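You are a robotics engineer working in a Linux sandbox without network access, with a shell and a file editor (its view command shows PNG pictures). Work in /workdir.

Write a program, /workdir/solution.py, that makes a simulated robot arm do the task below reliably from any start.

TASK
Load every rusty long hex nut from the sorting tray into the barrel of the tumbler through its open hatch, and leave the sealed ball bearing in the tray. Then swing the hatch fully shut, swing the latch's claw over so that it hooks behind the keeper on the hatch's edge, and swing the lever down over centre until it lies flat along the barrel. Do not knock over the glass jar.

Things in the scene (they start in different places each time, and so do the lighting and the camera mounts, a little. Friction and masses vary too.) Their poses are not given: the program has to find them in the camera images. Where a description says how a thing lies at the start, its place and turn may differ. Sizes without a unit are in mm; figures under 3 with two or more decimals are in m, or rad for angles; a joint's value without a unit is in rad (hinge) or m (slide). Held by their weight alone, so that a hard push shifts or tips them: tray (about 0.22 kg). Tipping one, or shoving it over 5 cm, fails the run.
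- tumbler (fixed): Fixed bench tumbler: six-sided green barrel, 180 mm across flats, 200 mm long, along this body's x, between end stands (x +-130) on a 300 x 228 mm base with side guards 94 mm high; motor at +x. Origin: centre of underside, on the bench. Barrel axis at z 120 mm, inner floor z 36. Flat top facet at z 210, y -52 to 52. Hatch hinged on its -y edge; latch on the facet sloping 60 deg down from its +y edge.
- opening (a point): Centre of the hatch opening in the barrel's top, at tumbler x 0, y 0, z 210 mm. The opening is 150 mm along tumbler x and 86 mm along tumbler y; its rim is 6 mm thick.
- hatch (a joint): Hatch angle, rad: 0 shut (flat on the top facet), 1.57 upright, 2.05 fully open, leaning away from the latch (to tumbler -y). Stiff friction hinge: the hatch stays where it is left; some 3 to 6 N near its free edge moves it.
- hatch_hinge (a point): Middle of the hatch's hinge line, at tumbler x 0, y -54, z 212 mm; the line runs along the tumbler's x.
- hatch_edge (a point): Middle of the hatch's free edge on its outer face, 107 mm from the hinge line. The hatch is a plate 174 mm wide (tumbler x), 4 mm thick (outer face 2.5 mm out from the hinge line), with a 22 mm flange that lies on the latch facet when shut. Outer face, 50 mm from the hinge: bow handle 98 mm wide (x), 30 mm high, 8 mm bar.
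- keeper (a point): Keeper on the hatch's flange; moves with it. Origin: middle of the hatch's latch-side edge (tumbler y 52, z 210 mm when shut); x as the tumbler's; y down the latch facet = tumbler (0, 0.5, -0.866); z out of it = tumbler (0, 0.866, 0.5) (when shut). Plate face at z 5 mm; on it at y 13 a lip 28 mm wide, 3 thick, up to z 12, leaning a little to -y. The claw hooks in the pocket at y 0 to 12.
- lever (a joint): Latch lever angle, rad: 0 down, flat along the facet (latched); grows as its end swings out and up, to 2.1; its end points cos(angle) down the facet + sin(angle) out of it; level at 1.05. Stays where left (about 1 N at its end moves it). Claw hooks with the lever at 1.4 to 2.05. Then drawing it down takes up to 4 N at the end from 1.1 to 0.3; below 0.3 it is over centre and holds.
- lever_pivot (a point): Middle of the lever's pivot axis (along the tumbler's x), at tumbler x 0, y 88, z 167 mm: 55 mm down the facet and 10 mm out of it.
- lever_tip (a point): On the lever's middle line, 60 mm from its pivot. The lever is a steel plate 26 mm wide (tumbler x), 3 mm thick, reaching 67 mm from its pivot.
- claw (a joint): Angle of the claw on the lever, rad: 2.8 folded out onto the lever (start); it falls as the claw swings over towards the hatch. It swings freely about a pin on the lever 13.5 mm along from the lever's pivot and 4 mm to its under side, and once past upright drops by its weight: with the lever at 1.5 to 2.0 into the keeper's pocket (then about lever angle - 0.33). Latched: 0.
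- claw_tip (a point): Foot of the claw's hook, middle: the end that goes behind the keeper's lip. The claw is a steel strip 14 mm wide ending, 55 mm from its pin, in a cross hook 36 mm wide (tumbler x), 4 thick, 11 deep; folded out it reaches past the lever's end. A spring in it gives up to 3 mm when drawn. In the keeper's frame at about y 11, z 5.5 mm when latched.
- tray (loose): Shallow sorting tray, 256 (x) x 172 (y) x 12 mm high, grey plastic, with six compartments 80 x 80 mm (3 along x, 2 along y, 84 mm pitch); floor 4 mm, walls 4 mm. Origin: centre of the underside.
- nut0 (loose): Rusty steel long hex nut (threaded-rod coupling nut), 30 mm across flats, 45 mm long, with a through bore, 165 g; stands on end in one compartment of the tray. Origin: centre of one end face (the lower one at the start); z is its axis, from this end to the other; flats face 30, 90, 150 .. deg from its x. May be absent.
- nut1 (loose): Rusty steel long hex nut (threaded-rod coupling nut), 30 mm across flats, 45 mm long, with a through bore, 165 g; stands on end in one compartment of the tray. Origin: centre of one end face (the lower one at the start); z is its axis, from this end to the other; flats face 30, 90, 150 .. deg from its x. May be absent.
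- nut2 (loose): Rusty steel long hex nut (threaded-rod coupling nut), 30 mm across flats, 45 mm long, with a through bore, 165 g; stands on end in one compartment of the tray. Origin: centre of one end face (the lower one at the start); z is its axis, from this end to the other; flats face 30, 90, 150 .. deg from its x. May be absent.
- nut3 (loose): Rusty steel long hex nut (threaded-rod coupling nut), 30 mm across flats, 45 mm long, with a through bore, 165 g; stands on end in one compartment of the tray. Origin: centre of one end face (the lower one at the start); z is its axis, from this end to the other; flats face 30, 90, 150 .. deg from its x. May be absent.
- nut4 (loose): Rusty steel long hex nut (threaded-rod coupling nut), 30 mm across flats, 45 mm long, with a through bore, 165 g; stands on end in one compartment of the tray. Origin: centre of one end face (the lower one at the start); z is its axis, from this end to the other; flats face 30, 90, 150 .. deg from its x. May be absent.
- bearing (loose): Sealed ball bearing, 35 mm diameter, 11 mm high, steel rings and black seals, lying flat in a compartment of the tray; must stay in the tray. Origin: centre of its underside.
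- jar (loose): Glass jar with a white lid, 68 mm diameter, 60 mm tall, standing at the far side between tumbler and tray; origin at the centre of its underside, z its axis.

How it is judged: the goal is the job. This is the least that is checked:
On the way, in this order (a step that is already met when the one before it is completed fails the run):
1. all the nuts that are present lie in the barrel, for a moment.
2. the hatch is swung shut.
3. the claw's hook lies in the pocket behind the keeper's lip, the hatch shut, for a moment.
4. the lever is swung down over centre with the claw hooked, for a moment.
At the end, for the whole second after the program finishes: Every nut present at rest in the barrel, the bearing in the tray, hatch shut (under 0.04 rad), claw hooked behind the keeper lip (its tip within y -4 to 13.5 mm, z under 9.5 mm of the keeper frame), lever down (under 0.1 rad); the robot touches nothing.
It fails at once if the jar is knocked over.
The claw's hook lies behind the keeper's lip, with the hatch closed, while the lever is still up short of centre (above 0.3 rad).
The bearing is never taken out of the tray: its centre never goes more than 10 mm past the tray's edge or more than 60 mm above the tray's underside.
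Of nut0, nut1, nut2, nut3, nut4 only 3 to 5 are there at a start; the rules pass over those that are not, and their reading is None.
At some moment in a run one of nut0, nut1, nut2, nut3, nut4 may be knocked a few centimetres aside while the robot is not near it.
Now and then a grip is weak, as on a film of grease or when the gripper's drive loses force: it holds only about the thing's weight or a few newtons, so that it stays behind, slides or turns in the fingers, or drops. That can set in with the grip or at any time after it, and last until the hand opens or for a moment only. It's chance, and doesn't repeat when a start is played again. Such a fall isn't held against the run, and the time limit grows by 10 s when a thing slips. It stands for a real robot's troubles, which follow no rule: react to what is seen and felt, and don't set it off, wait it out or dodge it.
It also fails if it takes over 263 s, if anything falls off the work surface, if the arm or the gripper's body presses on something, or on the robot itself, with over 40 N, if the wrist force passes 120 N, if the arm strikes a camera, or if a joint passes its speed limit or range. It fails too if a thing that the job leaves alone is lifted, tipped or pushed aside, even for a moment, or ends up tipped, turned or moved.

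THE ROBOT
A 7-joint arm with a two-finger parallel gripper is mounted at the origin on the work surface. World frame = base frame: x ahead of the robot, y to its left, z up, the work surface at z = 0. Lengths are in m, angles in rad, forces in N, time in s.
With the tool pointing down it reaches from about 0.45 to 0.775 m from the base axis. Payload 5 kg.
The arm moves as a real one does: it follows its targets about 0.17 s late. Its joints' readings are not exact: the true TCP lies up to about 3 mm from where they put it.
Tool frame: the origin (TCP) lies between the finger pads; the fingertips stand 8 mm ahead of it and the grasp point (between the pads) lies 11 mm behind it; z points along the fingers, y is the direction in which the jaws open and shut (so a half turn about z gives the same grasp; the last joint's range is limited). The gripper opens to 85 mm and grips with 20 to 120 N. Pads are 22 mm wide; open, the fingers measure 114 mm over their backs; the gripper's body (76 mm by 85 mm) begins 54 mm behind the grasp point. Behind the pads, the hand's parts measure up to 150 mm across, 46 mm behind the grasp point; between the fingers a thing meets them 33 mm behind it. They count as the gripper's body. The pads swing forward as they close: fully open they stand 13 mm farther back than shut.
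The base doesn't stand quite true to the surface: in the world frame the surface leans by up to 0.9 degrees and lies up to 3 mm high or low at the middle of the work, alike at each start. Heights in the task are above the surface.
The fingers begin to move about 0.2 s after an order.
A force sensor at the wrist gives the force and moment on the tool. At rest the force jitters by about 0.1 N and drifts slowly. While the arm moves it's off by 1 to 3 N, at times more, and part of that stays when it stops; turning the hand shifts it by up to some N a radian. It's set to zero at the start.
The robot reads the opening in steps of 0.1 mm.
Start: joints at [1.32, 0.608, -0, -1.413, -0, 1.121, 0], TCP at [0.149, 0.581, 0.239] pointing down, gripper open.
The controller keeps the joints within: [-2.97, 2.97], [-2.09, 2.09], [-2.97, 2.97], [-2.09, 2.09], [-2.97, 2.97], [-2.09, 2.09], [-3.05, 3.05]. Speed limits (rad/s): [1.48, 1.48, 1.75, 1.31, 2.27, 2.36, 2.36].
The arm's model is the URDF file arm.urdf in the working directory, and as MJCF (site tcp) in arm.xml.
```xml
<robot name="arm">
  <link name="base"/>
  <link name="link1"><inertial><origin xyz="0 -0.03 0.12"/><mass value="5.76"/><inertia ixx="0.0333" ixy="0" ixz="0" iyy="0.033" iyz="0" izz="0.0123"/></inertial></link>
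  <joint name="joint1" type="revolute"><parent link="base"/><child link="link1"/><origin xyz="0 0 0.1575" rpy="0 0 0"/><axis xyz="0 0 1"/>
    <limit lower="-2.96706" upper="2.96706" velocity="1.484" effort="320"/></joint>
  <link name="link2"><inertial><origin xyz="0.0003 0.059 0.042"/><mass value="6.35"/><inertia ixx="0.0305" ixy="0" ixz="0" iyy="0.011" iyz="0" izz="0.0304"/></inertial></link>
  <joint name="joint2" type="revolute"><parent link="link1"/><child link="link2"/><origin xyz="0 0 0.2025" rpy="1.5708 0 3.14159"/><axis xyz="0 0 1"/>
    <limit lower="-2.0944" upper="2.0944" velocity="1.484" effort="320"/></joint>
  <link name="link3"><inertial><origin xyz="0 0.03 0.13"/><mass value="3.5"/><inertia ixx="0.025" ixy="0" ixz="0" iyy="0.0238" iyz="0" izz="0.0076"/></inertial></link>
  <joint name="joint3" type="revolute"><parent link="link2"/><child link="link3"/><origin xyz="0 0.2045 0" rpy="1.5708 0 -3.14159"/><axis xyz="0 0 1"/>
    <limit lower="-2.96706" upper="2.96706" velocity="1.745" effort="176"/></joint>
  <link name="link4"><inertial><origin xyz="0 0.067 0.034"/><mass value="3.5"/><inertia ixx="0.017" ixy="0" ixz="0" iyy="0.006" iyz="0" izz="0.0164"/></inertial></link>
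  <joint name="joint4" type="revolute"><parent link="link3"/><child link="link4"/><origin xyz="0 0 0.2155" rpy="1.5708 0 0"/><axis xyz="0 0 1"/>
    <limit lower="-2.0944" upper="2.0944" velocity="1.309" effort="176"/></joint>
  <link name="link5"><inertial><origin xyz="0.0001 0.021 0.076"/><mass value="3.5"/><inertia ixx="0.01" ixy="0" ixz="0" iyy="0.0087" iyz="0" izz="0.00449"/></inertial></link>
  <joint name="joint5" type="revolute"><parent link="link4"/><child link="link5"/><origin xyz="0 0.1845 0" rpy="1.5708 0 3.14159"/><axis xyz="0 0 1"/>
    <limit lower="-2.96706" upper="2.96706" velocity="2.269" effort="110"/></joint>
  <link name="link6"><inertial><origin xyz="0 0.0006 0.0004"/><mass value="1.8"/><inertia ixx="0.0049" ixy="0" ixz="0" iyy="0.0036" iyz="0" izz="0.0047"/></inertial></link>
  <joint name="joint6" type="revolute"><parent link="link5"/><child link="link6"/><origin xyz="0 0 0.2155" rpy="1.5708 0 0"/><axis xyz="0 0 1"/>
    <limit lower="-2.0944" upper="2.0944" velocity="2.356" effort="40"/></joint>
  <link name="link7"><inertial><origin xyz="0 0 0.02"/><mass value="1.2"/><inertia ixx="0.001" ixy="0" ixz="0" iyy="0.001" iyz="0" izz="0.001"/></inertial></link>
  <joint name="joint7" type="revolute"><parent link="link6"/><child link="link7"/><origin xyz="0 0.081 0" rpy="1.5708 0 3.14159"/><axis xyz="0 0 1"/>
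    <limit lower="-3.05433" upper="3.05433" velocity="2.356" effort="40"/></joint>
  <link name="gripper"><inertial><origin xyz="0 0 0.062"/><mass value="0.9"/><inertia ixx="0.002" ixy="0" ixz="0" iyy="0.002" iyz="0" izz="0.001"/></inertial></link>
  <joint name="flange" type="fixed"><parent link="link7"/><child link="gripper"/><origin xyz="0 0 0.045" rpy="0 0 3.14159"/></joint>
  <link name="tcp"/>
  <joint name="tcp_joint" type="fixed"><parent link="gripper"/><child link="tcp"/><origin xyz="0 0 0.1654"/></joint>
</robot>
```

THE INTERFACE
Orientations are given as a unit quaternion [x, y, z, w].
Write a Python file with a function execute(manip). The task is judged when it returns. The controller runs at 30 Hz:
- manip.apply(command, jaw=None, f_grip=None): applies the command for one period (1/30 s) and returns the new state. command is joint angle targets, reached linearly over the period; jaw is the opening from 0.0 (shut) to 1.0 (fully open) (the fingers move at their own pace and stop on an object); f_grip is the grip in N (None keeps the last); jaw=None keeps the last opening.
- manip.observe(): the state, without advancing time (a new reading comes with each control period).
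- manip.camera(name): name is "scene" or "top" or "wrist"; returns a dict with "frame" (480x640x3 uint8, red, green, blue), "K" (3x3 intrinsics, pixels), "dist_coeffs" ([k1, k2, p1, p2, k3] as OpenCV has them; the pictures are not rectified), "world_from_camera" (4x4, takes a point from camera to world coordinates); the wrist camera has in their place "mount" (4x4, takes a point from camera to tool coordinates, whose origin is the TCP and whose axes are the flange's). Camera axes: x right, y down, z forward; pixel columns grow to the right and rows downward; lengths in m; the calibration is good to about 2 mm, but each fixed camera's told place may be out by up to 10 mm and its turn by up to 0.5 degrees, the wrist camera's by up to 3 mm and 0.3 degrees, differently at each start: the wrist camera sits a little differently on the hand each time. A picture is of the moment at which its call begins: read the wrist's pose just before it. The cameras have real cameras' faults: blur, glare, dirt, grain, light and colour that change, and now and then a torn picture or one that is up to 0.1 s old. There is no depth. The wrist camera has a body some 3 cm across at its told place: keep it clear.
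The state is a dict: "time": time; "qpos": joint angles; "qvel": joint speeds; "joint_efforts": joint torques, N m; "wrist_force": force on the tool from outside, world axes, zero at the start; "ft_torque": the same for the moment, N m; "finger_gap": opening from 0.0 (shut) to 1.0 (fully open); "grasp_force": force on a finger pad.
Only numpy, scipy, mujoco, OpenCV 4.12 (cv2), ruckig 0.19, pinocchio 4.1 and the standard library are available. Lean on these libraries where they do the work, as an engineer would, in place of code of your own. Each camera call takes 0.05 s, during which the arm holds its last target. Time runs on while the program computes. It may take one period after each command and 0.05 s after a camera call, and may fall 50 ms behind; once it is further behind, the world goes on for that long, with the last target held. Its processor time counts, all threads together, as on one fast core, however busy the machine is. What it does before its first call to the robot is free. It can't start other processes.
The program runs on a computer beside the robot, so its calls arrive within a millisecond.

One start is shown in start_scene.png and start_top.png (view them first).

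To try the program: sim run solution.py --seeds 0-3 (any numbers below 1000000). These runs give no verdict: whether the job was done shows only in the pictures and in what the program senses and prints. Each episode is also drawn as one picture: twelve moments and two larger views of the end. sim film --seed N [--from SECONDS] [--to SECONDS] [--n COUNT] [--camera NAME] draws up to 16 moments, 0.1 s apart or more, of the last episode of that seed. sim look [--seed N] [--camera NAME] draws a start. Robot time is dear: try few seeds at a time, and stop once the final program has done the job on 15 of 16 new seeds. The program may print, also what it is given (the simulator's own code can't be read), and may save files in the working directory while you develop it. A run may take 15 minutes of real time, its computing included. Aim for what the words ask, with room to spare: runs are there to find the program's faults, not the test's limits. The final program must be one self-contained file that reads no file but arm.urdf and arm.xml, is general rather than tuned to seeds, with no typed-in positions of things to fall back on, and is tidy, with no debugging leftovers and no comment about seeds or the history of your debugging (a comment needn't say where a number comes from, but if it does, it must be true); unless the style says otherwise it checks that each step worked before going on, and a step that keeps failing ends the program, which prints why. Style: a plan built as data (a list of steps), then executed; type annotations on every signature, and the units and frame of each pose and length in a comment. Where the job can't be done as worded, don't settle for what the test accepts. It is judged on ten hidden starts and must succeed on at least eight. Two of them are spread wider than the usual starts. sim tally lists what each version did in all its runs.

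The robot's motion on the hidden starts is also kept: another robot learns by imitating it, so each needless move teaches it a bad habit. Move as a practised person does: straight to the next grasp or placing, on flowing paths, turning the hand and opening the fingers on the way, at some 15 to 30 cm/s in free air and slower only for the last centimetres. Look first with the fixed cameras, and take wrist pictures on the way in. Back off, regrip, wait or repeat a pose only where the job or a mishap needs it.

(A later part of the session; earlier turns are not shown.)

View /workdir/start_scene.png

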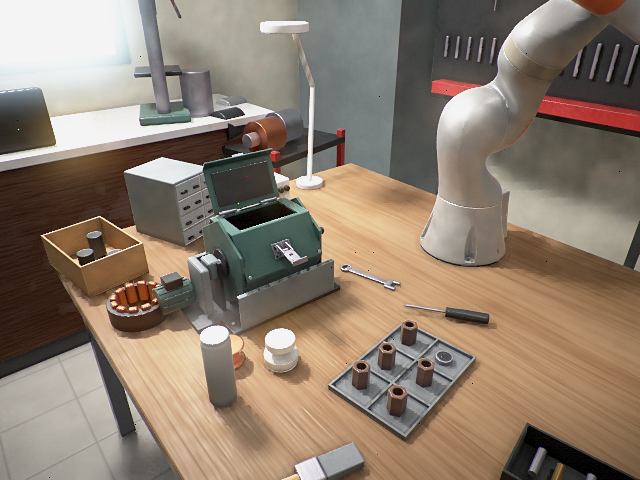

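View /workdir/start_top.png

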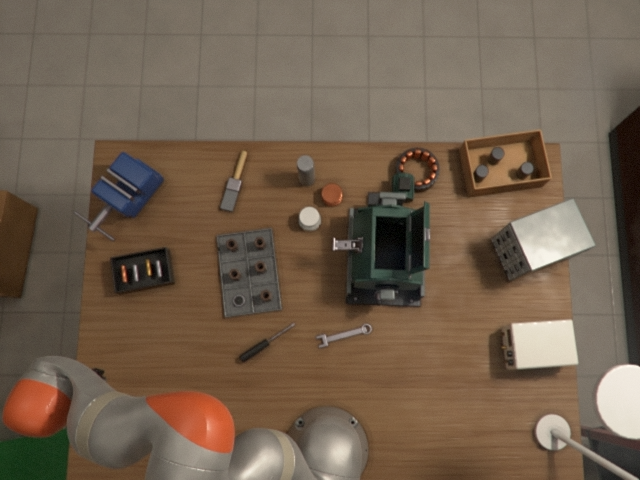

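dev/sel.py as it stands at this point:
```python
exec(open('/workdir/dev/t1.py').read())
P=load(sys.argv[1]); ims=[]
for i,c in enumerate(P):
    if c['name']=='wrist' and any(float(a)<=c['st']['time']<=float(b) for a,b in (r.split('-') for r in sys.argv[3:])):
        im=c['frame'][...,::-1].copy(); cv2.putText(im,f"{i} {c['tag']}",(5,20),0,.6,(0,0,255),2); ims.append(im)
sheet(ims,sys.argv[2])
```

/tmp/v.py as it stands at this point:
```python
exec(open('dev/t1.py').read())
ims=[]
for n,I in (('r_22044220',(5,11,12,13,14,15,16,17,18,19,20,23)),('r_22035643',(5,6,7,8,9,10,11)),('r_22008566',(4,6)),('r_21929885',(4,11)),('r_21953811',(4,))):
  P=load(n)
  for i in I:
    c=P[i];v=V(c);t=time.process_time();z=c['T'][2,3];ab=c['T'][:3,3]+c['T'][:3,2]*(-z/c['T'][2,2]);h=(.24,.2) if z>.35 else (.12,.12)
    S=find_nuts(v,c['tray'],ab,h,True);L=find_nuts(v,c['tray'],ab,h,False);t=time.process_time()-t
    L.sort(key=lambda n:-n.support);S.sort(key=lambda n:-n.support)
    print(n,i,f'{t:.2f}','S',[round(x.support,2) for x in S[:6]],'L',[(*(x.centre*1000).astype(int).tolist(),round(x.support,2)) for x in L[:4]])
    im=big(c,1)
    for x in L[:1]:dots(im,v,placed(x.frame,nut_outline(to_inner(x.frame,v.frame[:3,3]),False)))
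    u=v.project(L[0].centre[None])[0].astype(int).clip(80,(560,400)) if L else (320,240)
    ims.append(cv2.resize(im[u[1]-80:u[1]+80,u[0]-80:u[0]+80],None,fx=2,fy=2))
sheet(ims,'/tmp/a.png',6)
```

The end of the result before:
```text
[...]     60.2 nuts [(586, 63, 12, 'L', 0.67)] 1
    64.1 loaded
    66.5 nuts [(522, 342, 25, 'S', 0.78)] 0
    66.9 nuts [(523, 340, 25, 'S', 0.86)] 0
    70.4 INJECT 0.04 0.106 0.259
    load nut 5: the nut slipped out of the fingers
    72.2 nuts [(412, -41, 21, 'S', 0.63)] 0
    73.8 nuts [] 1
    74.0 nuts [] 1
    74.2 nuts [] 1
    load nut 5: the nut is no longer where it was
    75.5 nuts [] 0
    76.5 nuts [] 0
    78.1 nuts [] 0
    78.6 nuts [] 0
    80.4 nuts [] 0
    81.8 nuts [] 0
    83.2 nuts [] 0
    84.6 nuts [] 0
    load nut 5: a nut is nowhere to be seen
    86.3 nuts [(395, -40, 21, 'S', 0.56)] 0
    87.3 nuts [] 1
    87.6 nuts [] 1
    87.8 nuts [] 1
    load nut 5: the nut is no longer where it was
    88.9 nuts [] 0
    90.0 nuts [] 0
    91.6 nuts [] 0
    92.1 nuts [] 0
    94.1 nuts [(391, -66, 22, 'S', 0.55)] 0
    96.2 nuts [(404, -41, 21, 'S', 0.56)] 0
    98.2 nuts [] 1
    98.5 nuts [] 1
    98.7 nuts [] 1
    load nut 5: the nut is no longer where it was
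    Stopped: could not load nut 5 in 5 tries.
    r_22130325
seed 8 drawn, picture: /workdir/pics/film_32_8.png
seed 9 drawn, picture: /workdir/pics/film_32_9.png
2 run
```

```bash
cd /workdir; python dev/sel.py r_22130325 /tmp/a.png 5-6 18-20 40-41 48-48.3 72-73 76-77 86-87; python dev/sel.py r_22077293 /tmp/b.png 7-30; sim film --seed 9 --from 70.3 --to 71.8 --n 12
```

View /tmp/a.png

View /tmp/b.png

View /workdir/pics/film_32_9.png

```text
picture: /workdir/pics/part_2_9.png
```

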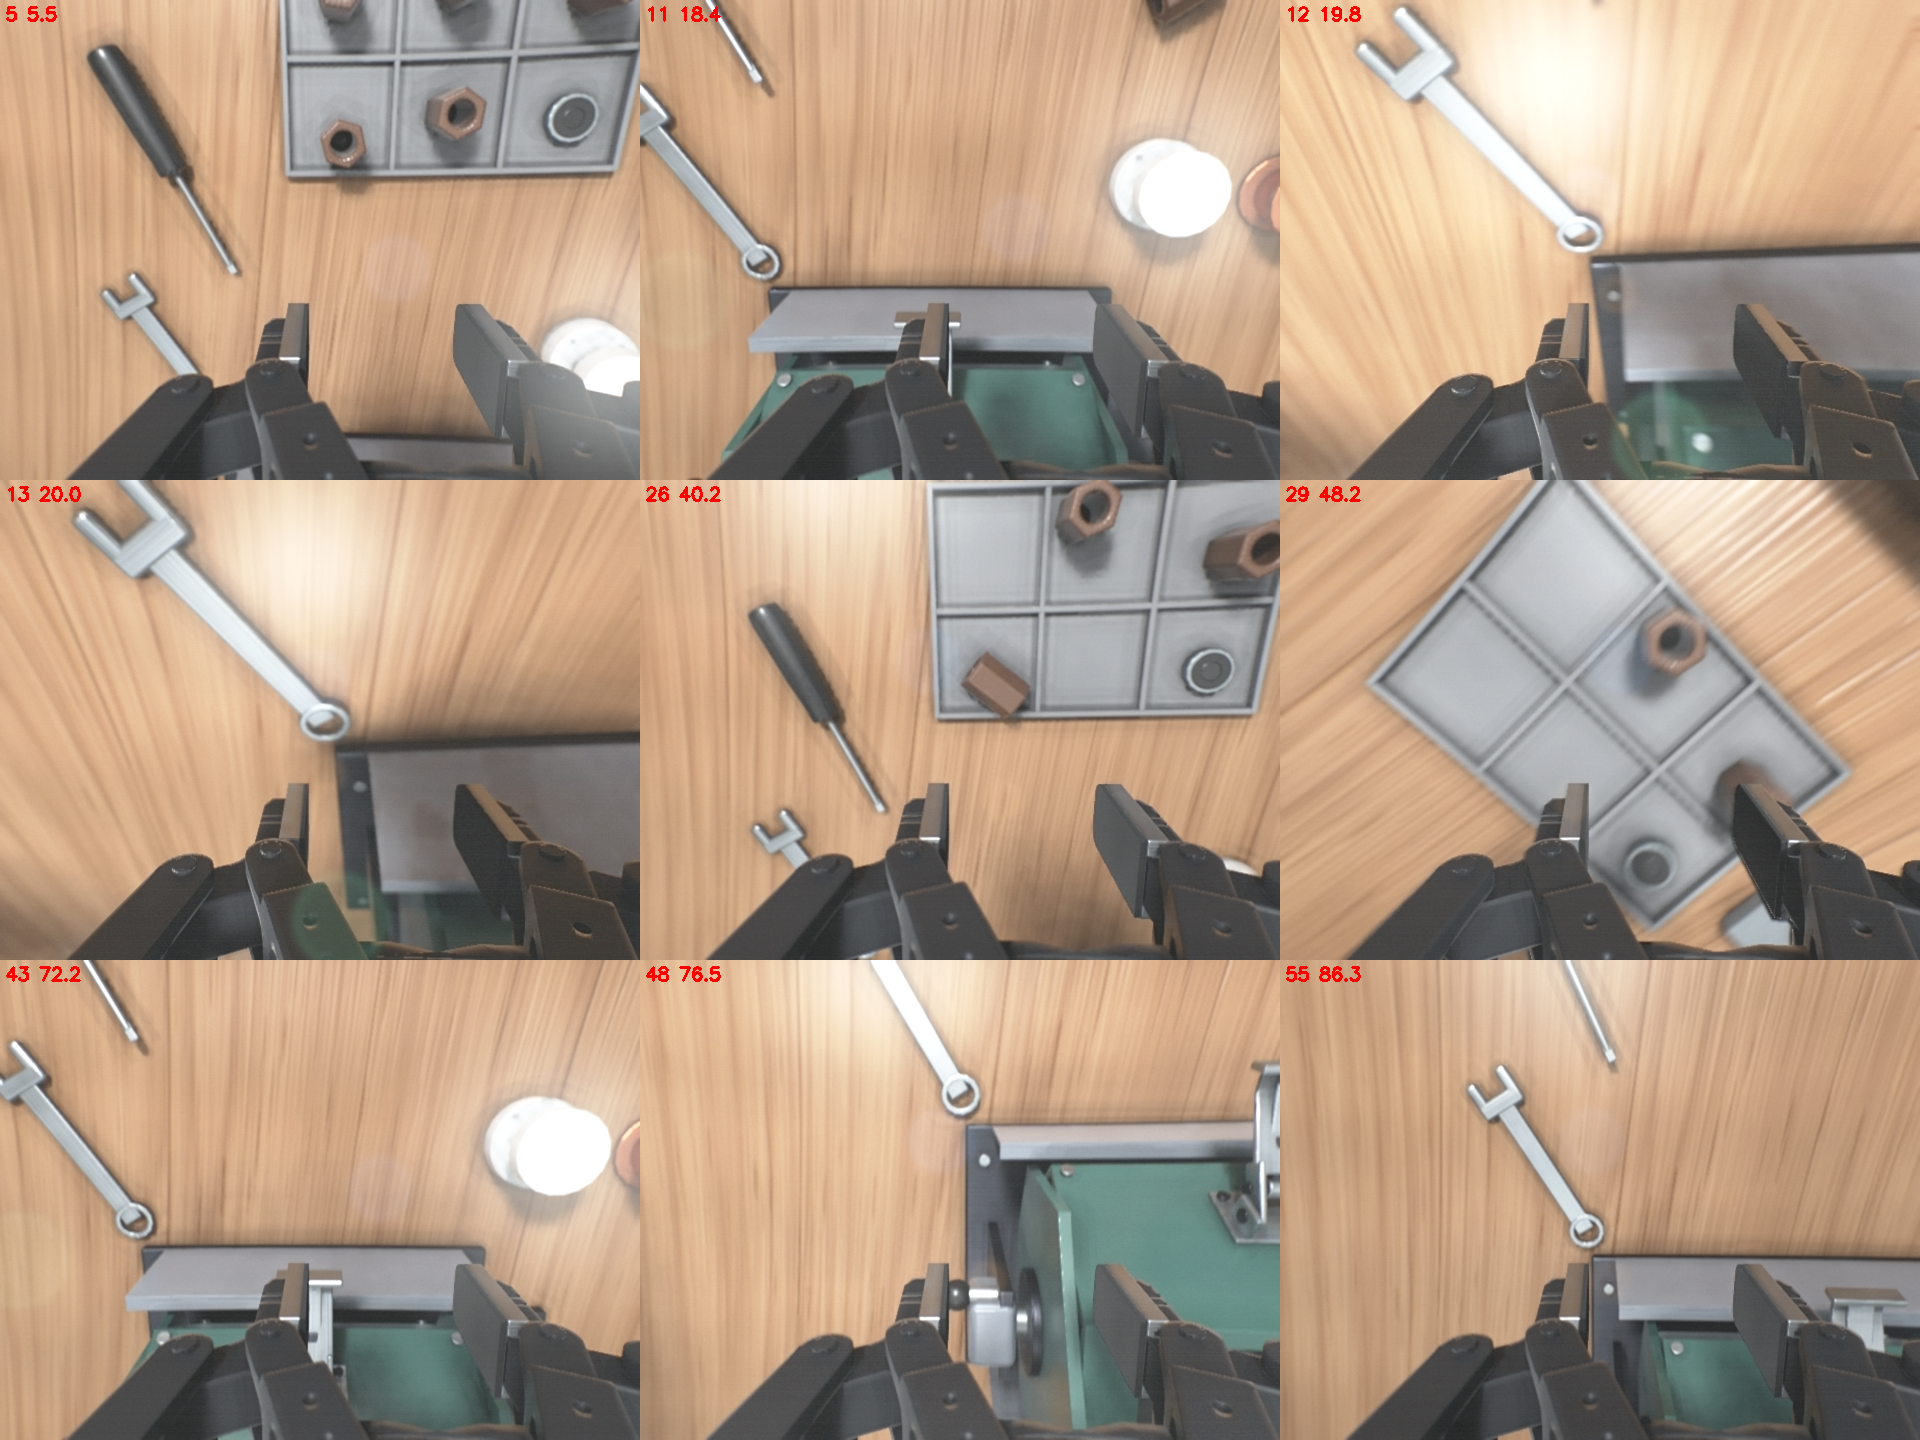

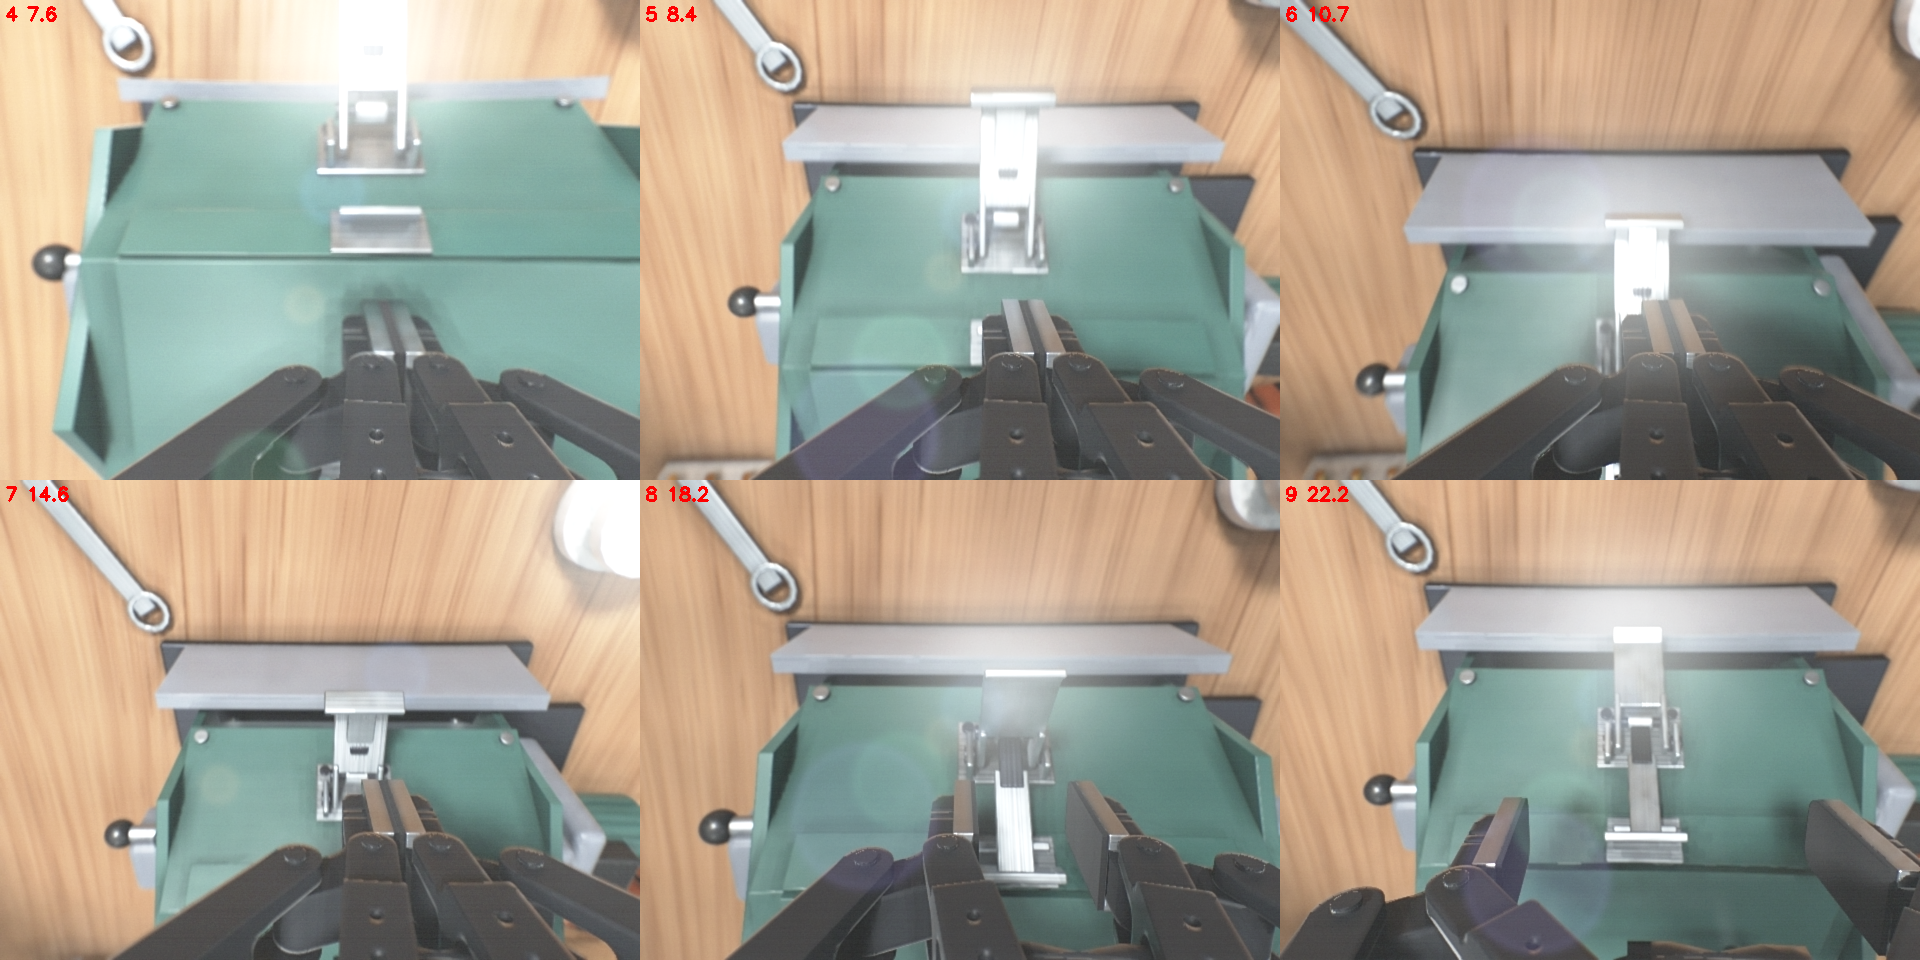

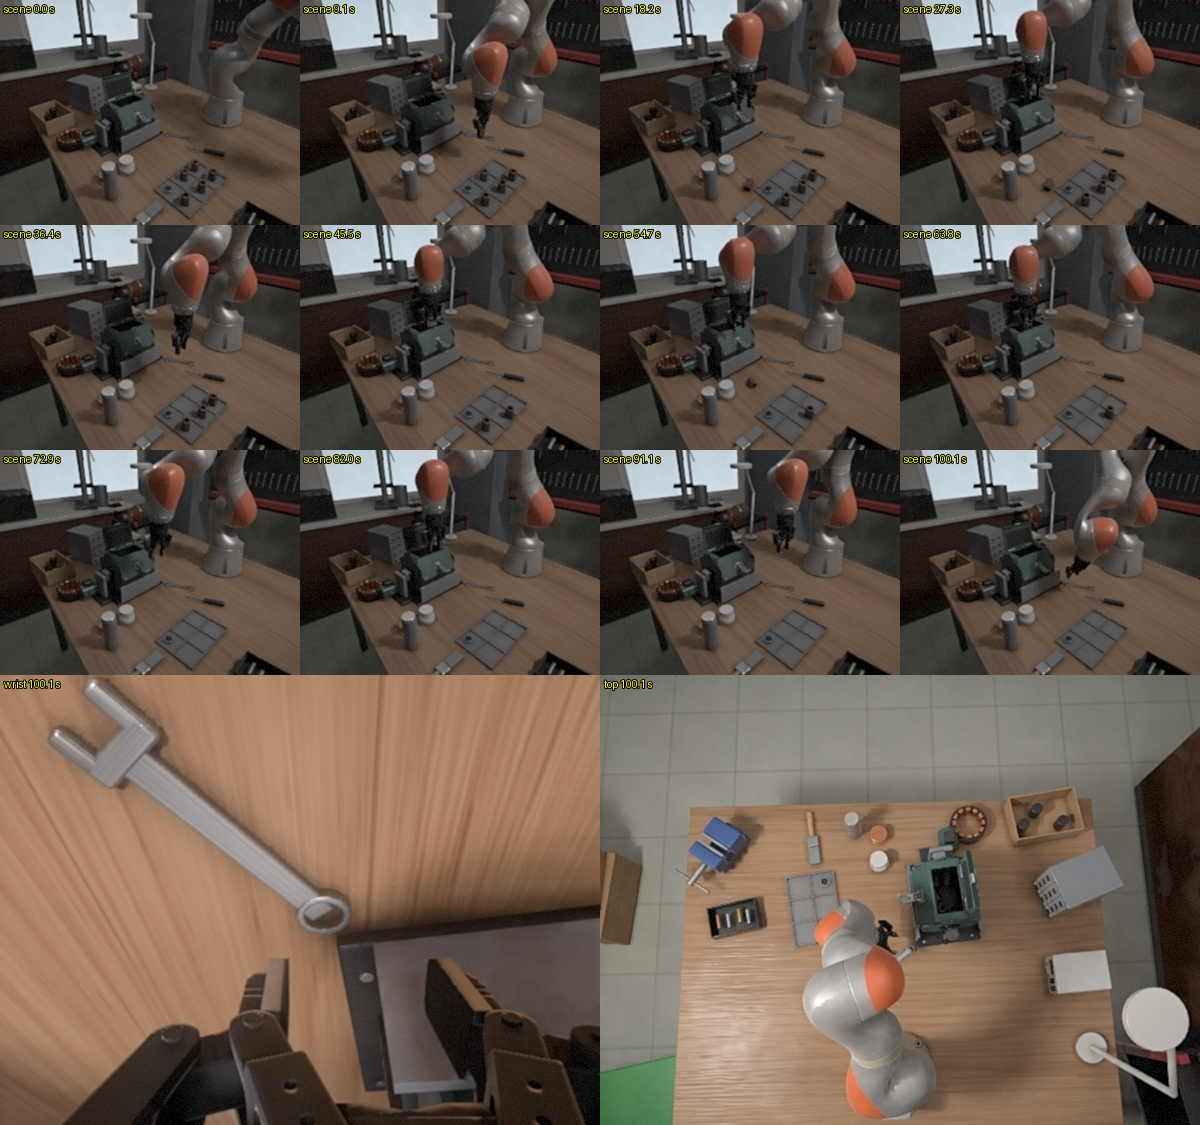

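```bash
cd /workdir; cat > /tmp/v.py <<'E'
exec(open('dev/t1.py').read())
ims=[];A=np.arange(0,2.1,.03)
def sc(v,tum,r):
    eye=to_inner(tum,v.frame[:3,3]);o=[p for l in A for p in (lever_outline(l),claw_outline(eye,l,2.8))]
    return np.nan_to_num(v.edge_match(placed(tum,np.vstack(o)),r)).reshape(len(A),-1).mean(1)
FL=(.01,.01,1e-4,1e-4,1e-4,.1)
for f in sorted(glob.glob('data/s_*'))+['data/%s.pkl'%n for n in ('r_21990026','r_22010605','r_22011061','r_22008074','r_22008566','r_22117224','r_22077293')]:
    P=pickle.load(open(f,'rb'))[0];top=V([c for c in P if c['name']=='top'][0]);c=[c for c in P if c['name']=='scene'][0];v=V(c)
    tray=find_tray(top);tum=find_tumbler(top,tray);o=np.vstack([opening_outline(to_inner(tum,v.frame[:3,3])),facet_outline()])
    T=locate(v,o,tum,RIM_Z,(.09,.16),FL);s=sc(v,T,1);l=A[s.argmax()]
    print(f[5:],(T-tum)[:2,3]*1000,round(v.support(placed(T,o)),2),'scene %.2f %.2f 2nd %.2f'%(l,s.max(),s[abs(A-l)>.2].max()),end=' ')
    if 'r_' in f:
        W=[c for c in P if c['name']=='wrist' and c['st']['finger_gap']<.05][1];w=V(W);F=fit_frame([(w,facet_outline())],W['tum'],(.003,.003,1e-4,1e-4,1e-4,1e-4),(16,8,4,2));s=sc(w,F,2.5);print('wrist %.2f %.2f'%(A[s.argmax()],s.max()),end='')
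    print()
    im=big(c,3);dots(im,v,placed(T,np.vstack([o,lever_outline(l),claw_outline(to_inner(T,v.frame[:3,3]),l,2.8)]))[::2],s=3);u=(v.project(to_outer(T,[(0,.06,.19)]))[0]*3).astype(int);ims.append(im[u[1]-140:u[1]+160,u[0]-160:u[0]+160])
sheet(ims,'/tmp/a.png',6)
P=load('r_22035643');j=find_jar(V(P[1]),P[1]['tum'],P[1]['tray']) if 0 else find_jar(V(P[1]),P[3]['tum'],P[3]['tray'])
for i in (5,6,9,10):
    v=V(P[i]);rim=circle(.03,0,48);l=locate(v,rim,frame_at(j),0,(.03,.03),[.01,.01,.001,1e-3,1e-3,1e-3]);print(j,l[:3,3],v.support(placed(l,rim)))
E
python /tmp/v.py
```

View /tmp/a.png

```text
s_218278371.pkl [ 5.38  14.434] 0.76 scene 0.90 0.56 2nd 0.31 
s_218278540.pkl [  4.494 -10.912] 0.85 scene 0.66 0.58 2nd 0.50 
s_218278979.pkl [  5.343 -10.764] 0.71 scene 0.99 0.46 2nd 0.34 
s_218278992.pkl [-3.386 20.571] 0.79 scene 0.54 0.49 2nd 0.44 
s_218300554.pkl [9.777 1.858] 0.74 scene 0.69 0.59 2nd 0.38 
s_218302180.pkl [-9.517  8.17 ] 0.74 scene 0.78 0.54 2nd 0.29 
s_218302560.pkl [-8.996  4.493] 0.79 scene 1.14 0.65 2nd 0.37 
s_218305228.pkl [4.27  4.528] 0.8 scene 0.57 0.62 2nd 0.57 
s_218317764.pkl [4.605 5.487] 0.78 scene 1.11 0.68 2nd 0.38 
s_218323634.pkl [ 2.107 -1.729] 0.79 scene 1.11 0.65 2nd 0.28 
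s_218323955.pkl [11.384 -5.319] 0.86 scene 0.69 0.60 2nd 0.50 
s_218324610.pkl [-19.978  -1.623] 0.74 scene 1.17 0.70 2nd 0.37 
s_218331778.pkl [7.832 5.596] 0.52 scene 1.05 0.45 2nd 0.28 
s_218337765.pkl [4.747 7.754] 0.81 scene 0.81 0.55 2nd 0.26 
r_21990026.pkl [28.306 -2.735] 0.79 scene 0.78 0.63 2nd 0.25 wrist 0.63 0.82
r_22010605.pkl [ 4.805 14.088] 0.75 scene 0.90 0.56 2nd 0.29 wrist 1.23 0.51
r_22011061.pkl [  4.26  -10.834] 0.85 scene 0.66 0.59 2nd 0.52 wrist 0.81 0.74
r_22008074.pkl [  5.359 -10.359] 0.72 scene 1.02 0.49 2nd 0.24 wrist 1.02 0.57
r_22008566.pkl [5.413 1.689] 0.75 scene 0.63 0.61 2nd 0.45 wrist 0.75 0.66
r_22117224.pkl [4.866 4.391] 0.8 scene 0.57 0.61 2nd 0.58 wrist 0.54 0.75
r_22077293.pkl [-8.089 10.245] 0.76 scene 0.87 0.30 2nd 0.23 wrist 0.51 0.66
[0.63  0.019 0.06 ] [0.627 0.025 0.059] 0.93177729845047
[0.63  0.019 0.06 ] [0.627 0.023 0.059] 0.9523104429244995
[0.63  0.019 0.06 ] [0.628 0.025 0.061] 0.8158184885978699
[0.63  0.019 0.06 ] [0.633 0.045 0.061] 0.8494988083839417
```

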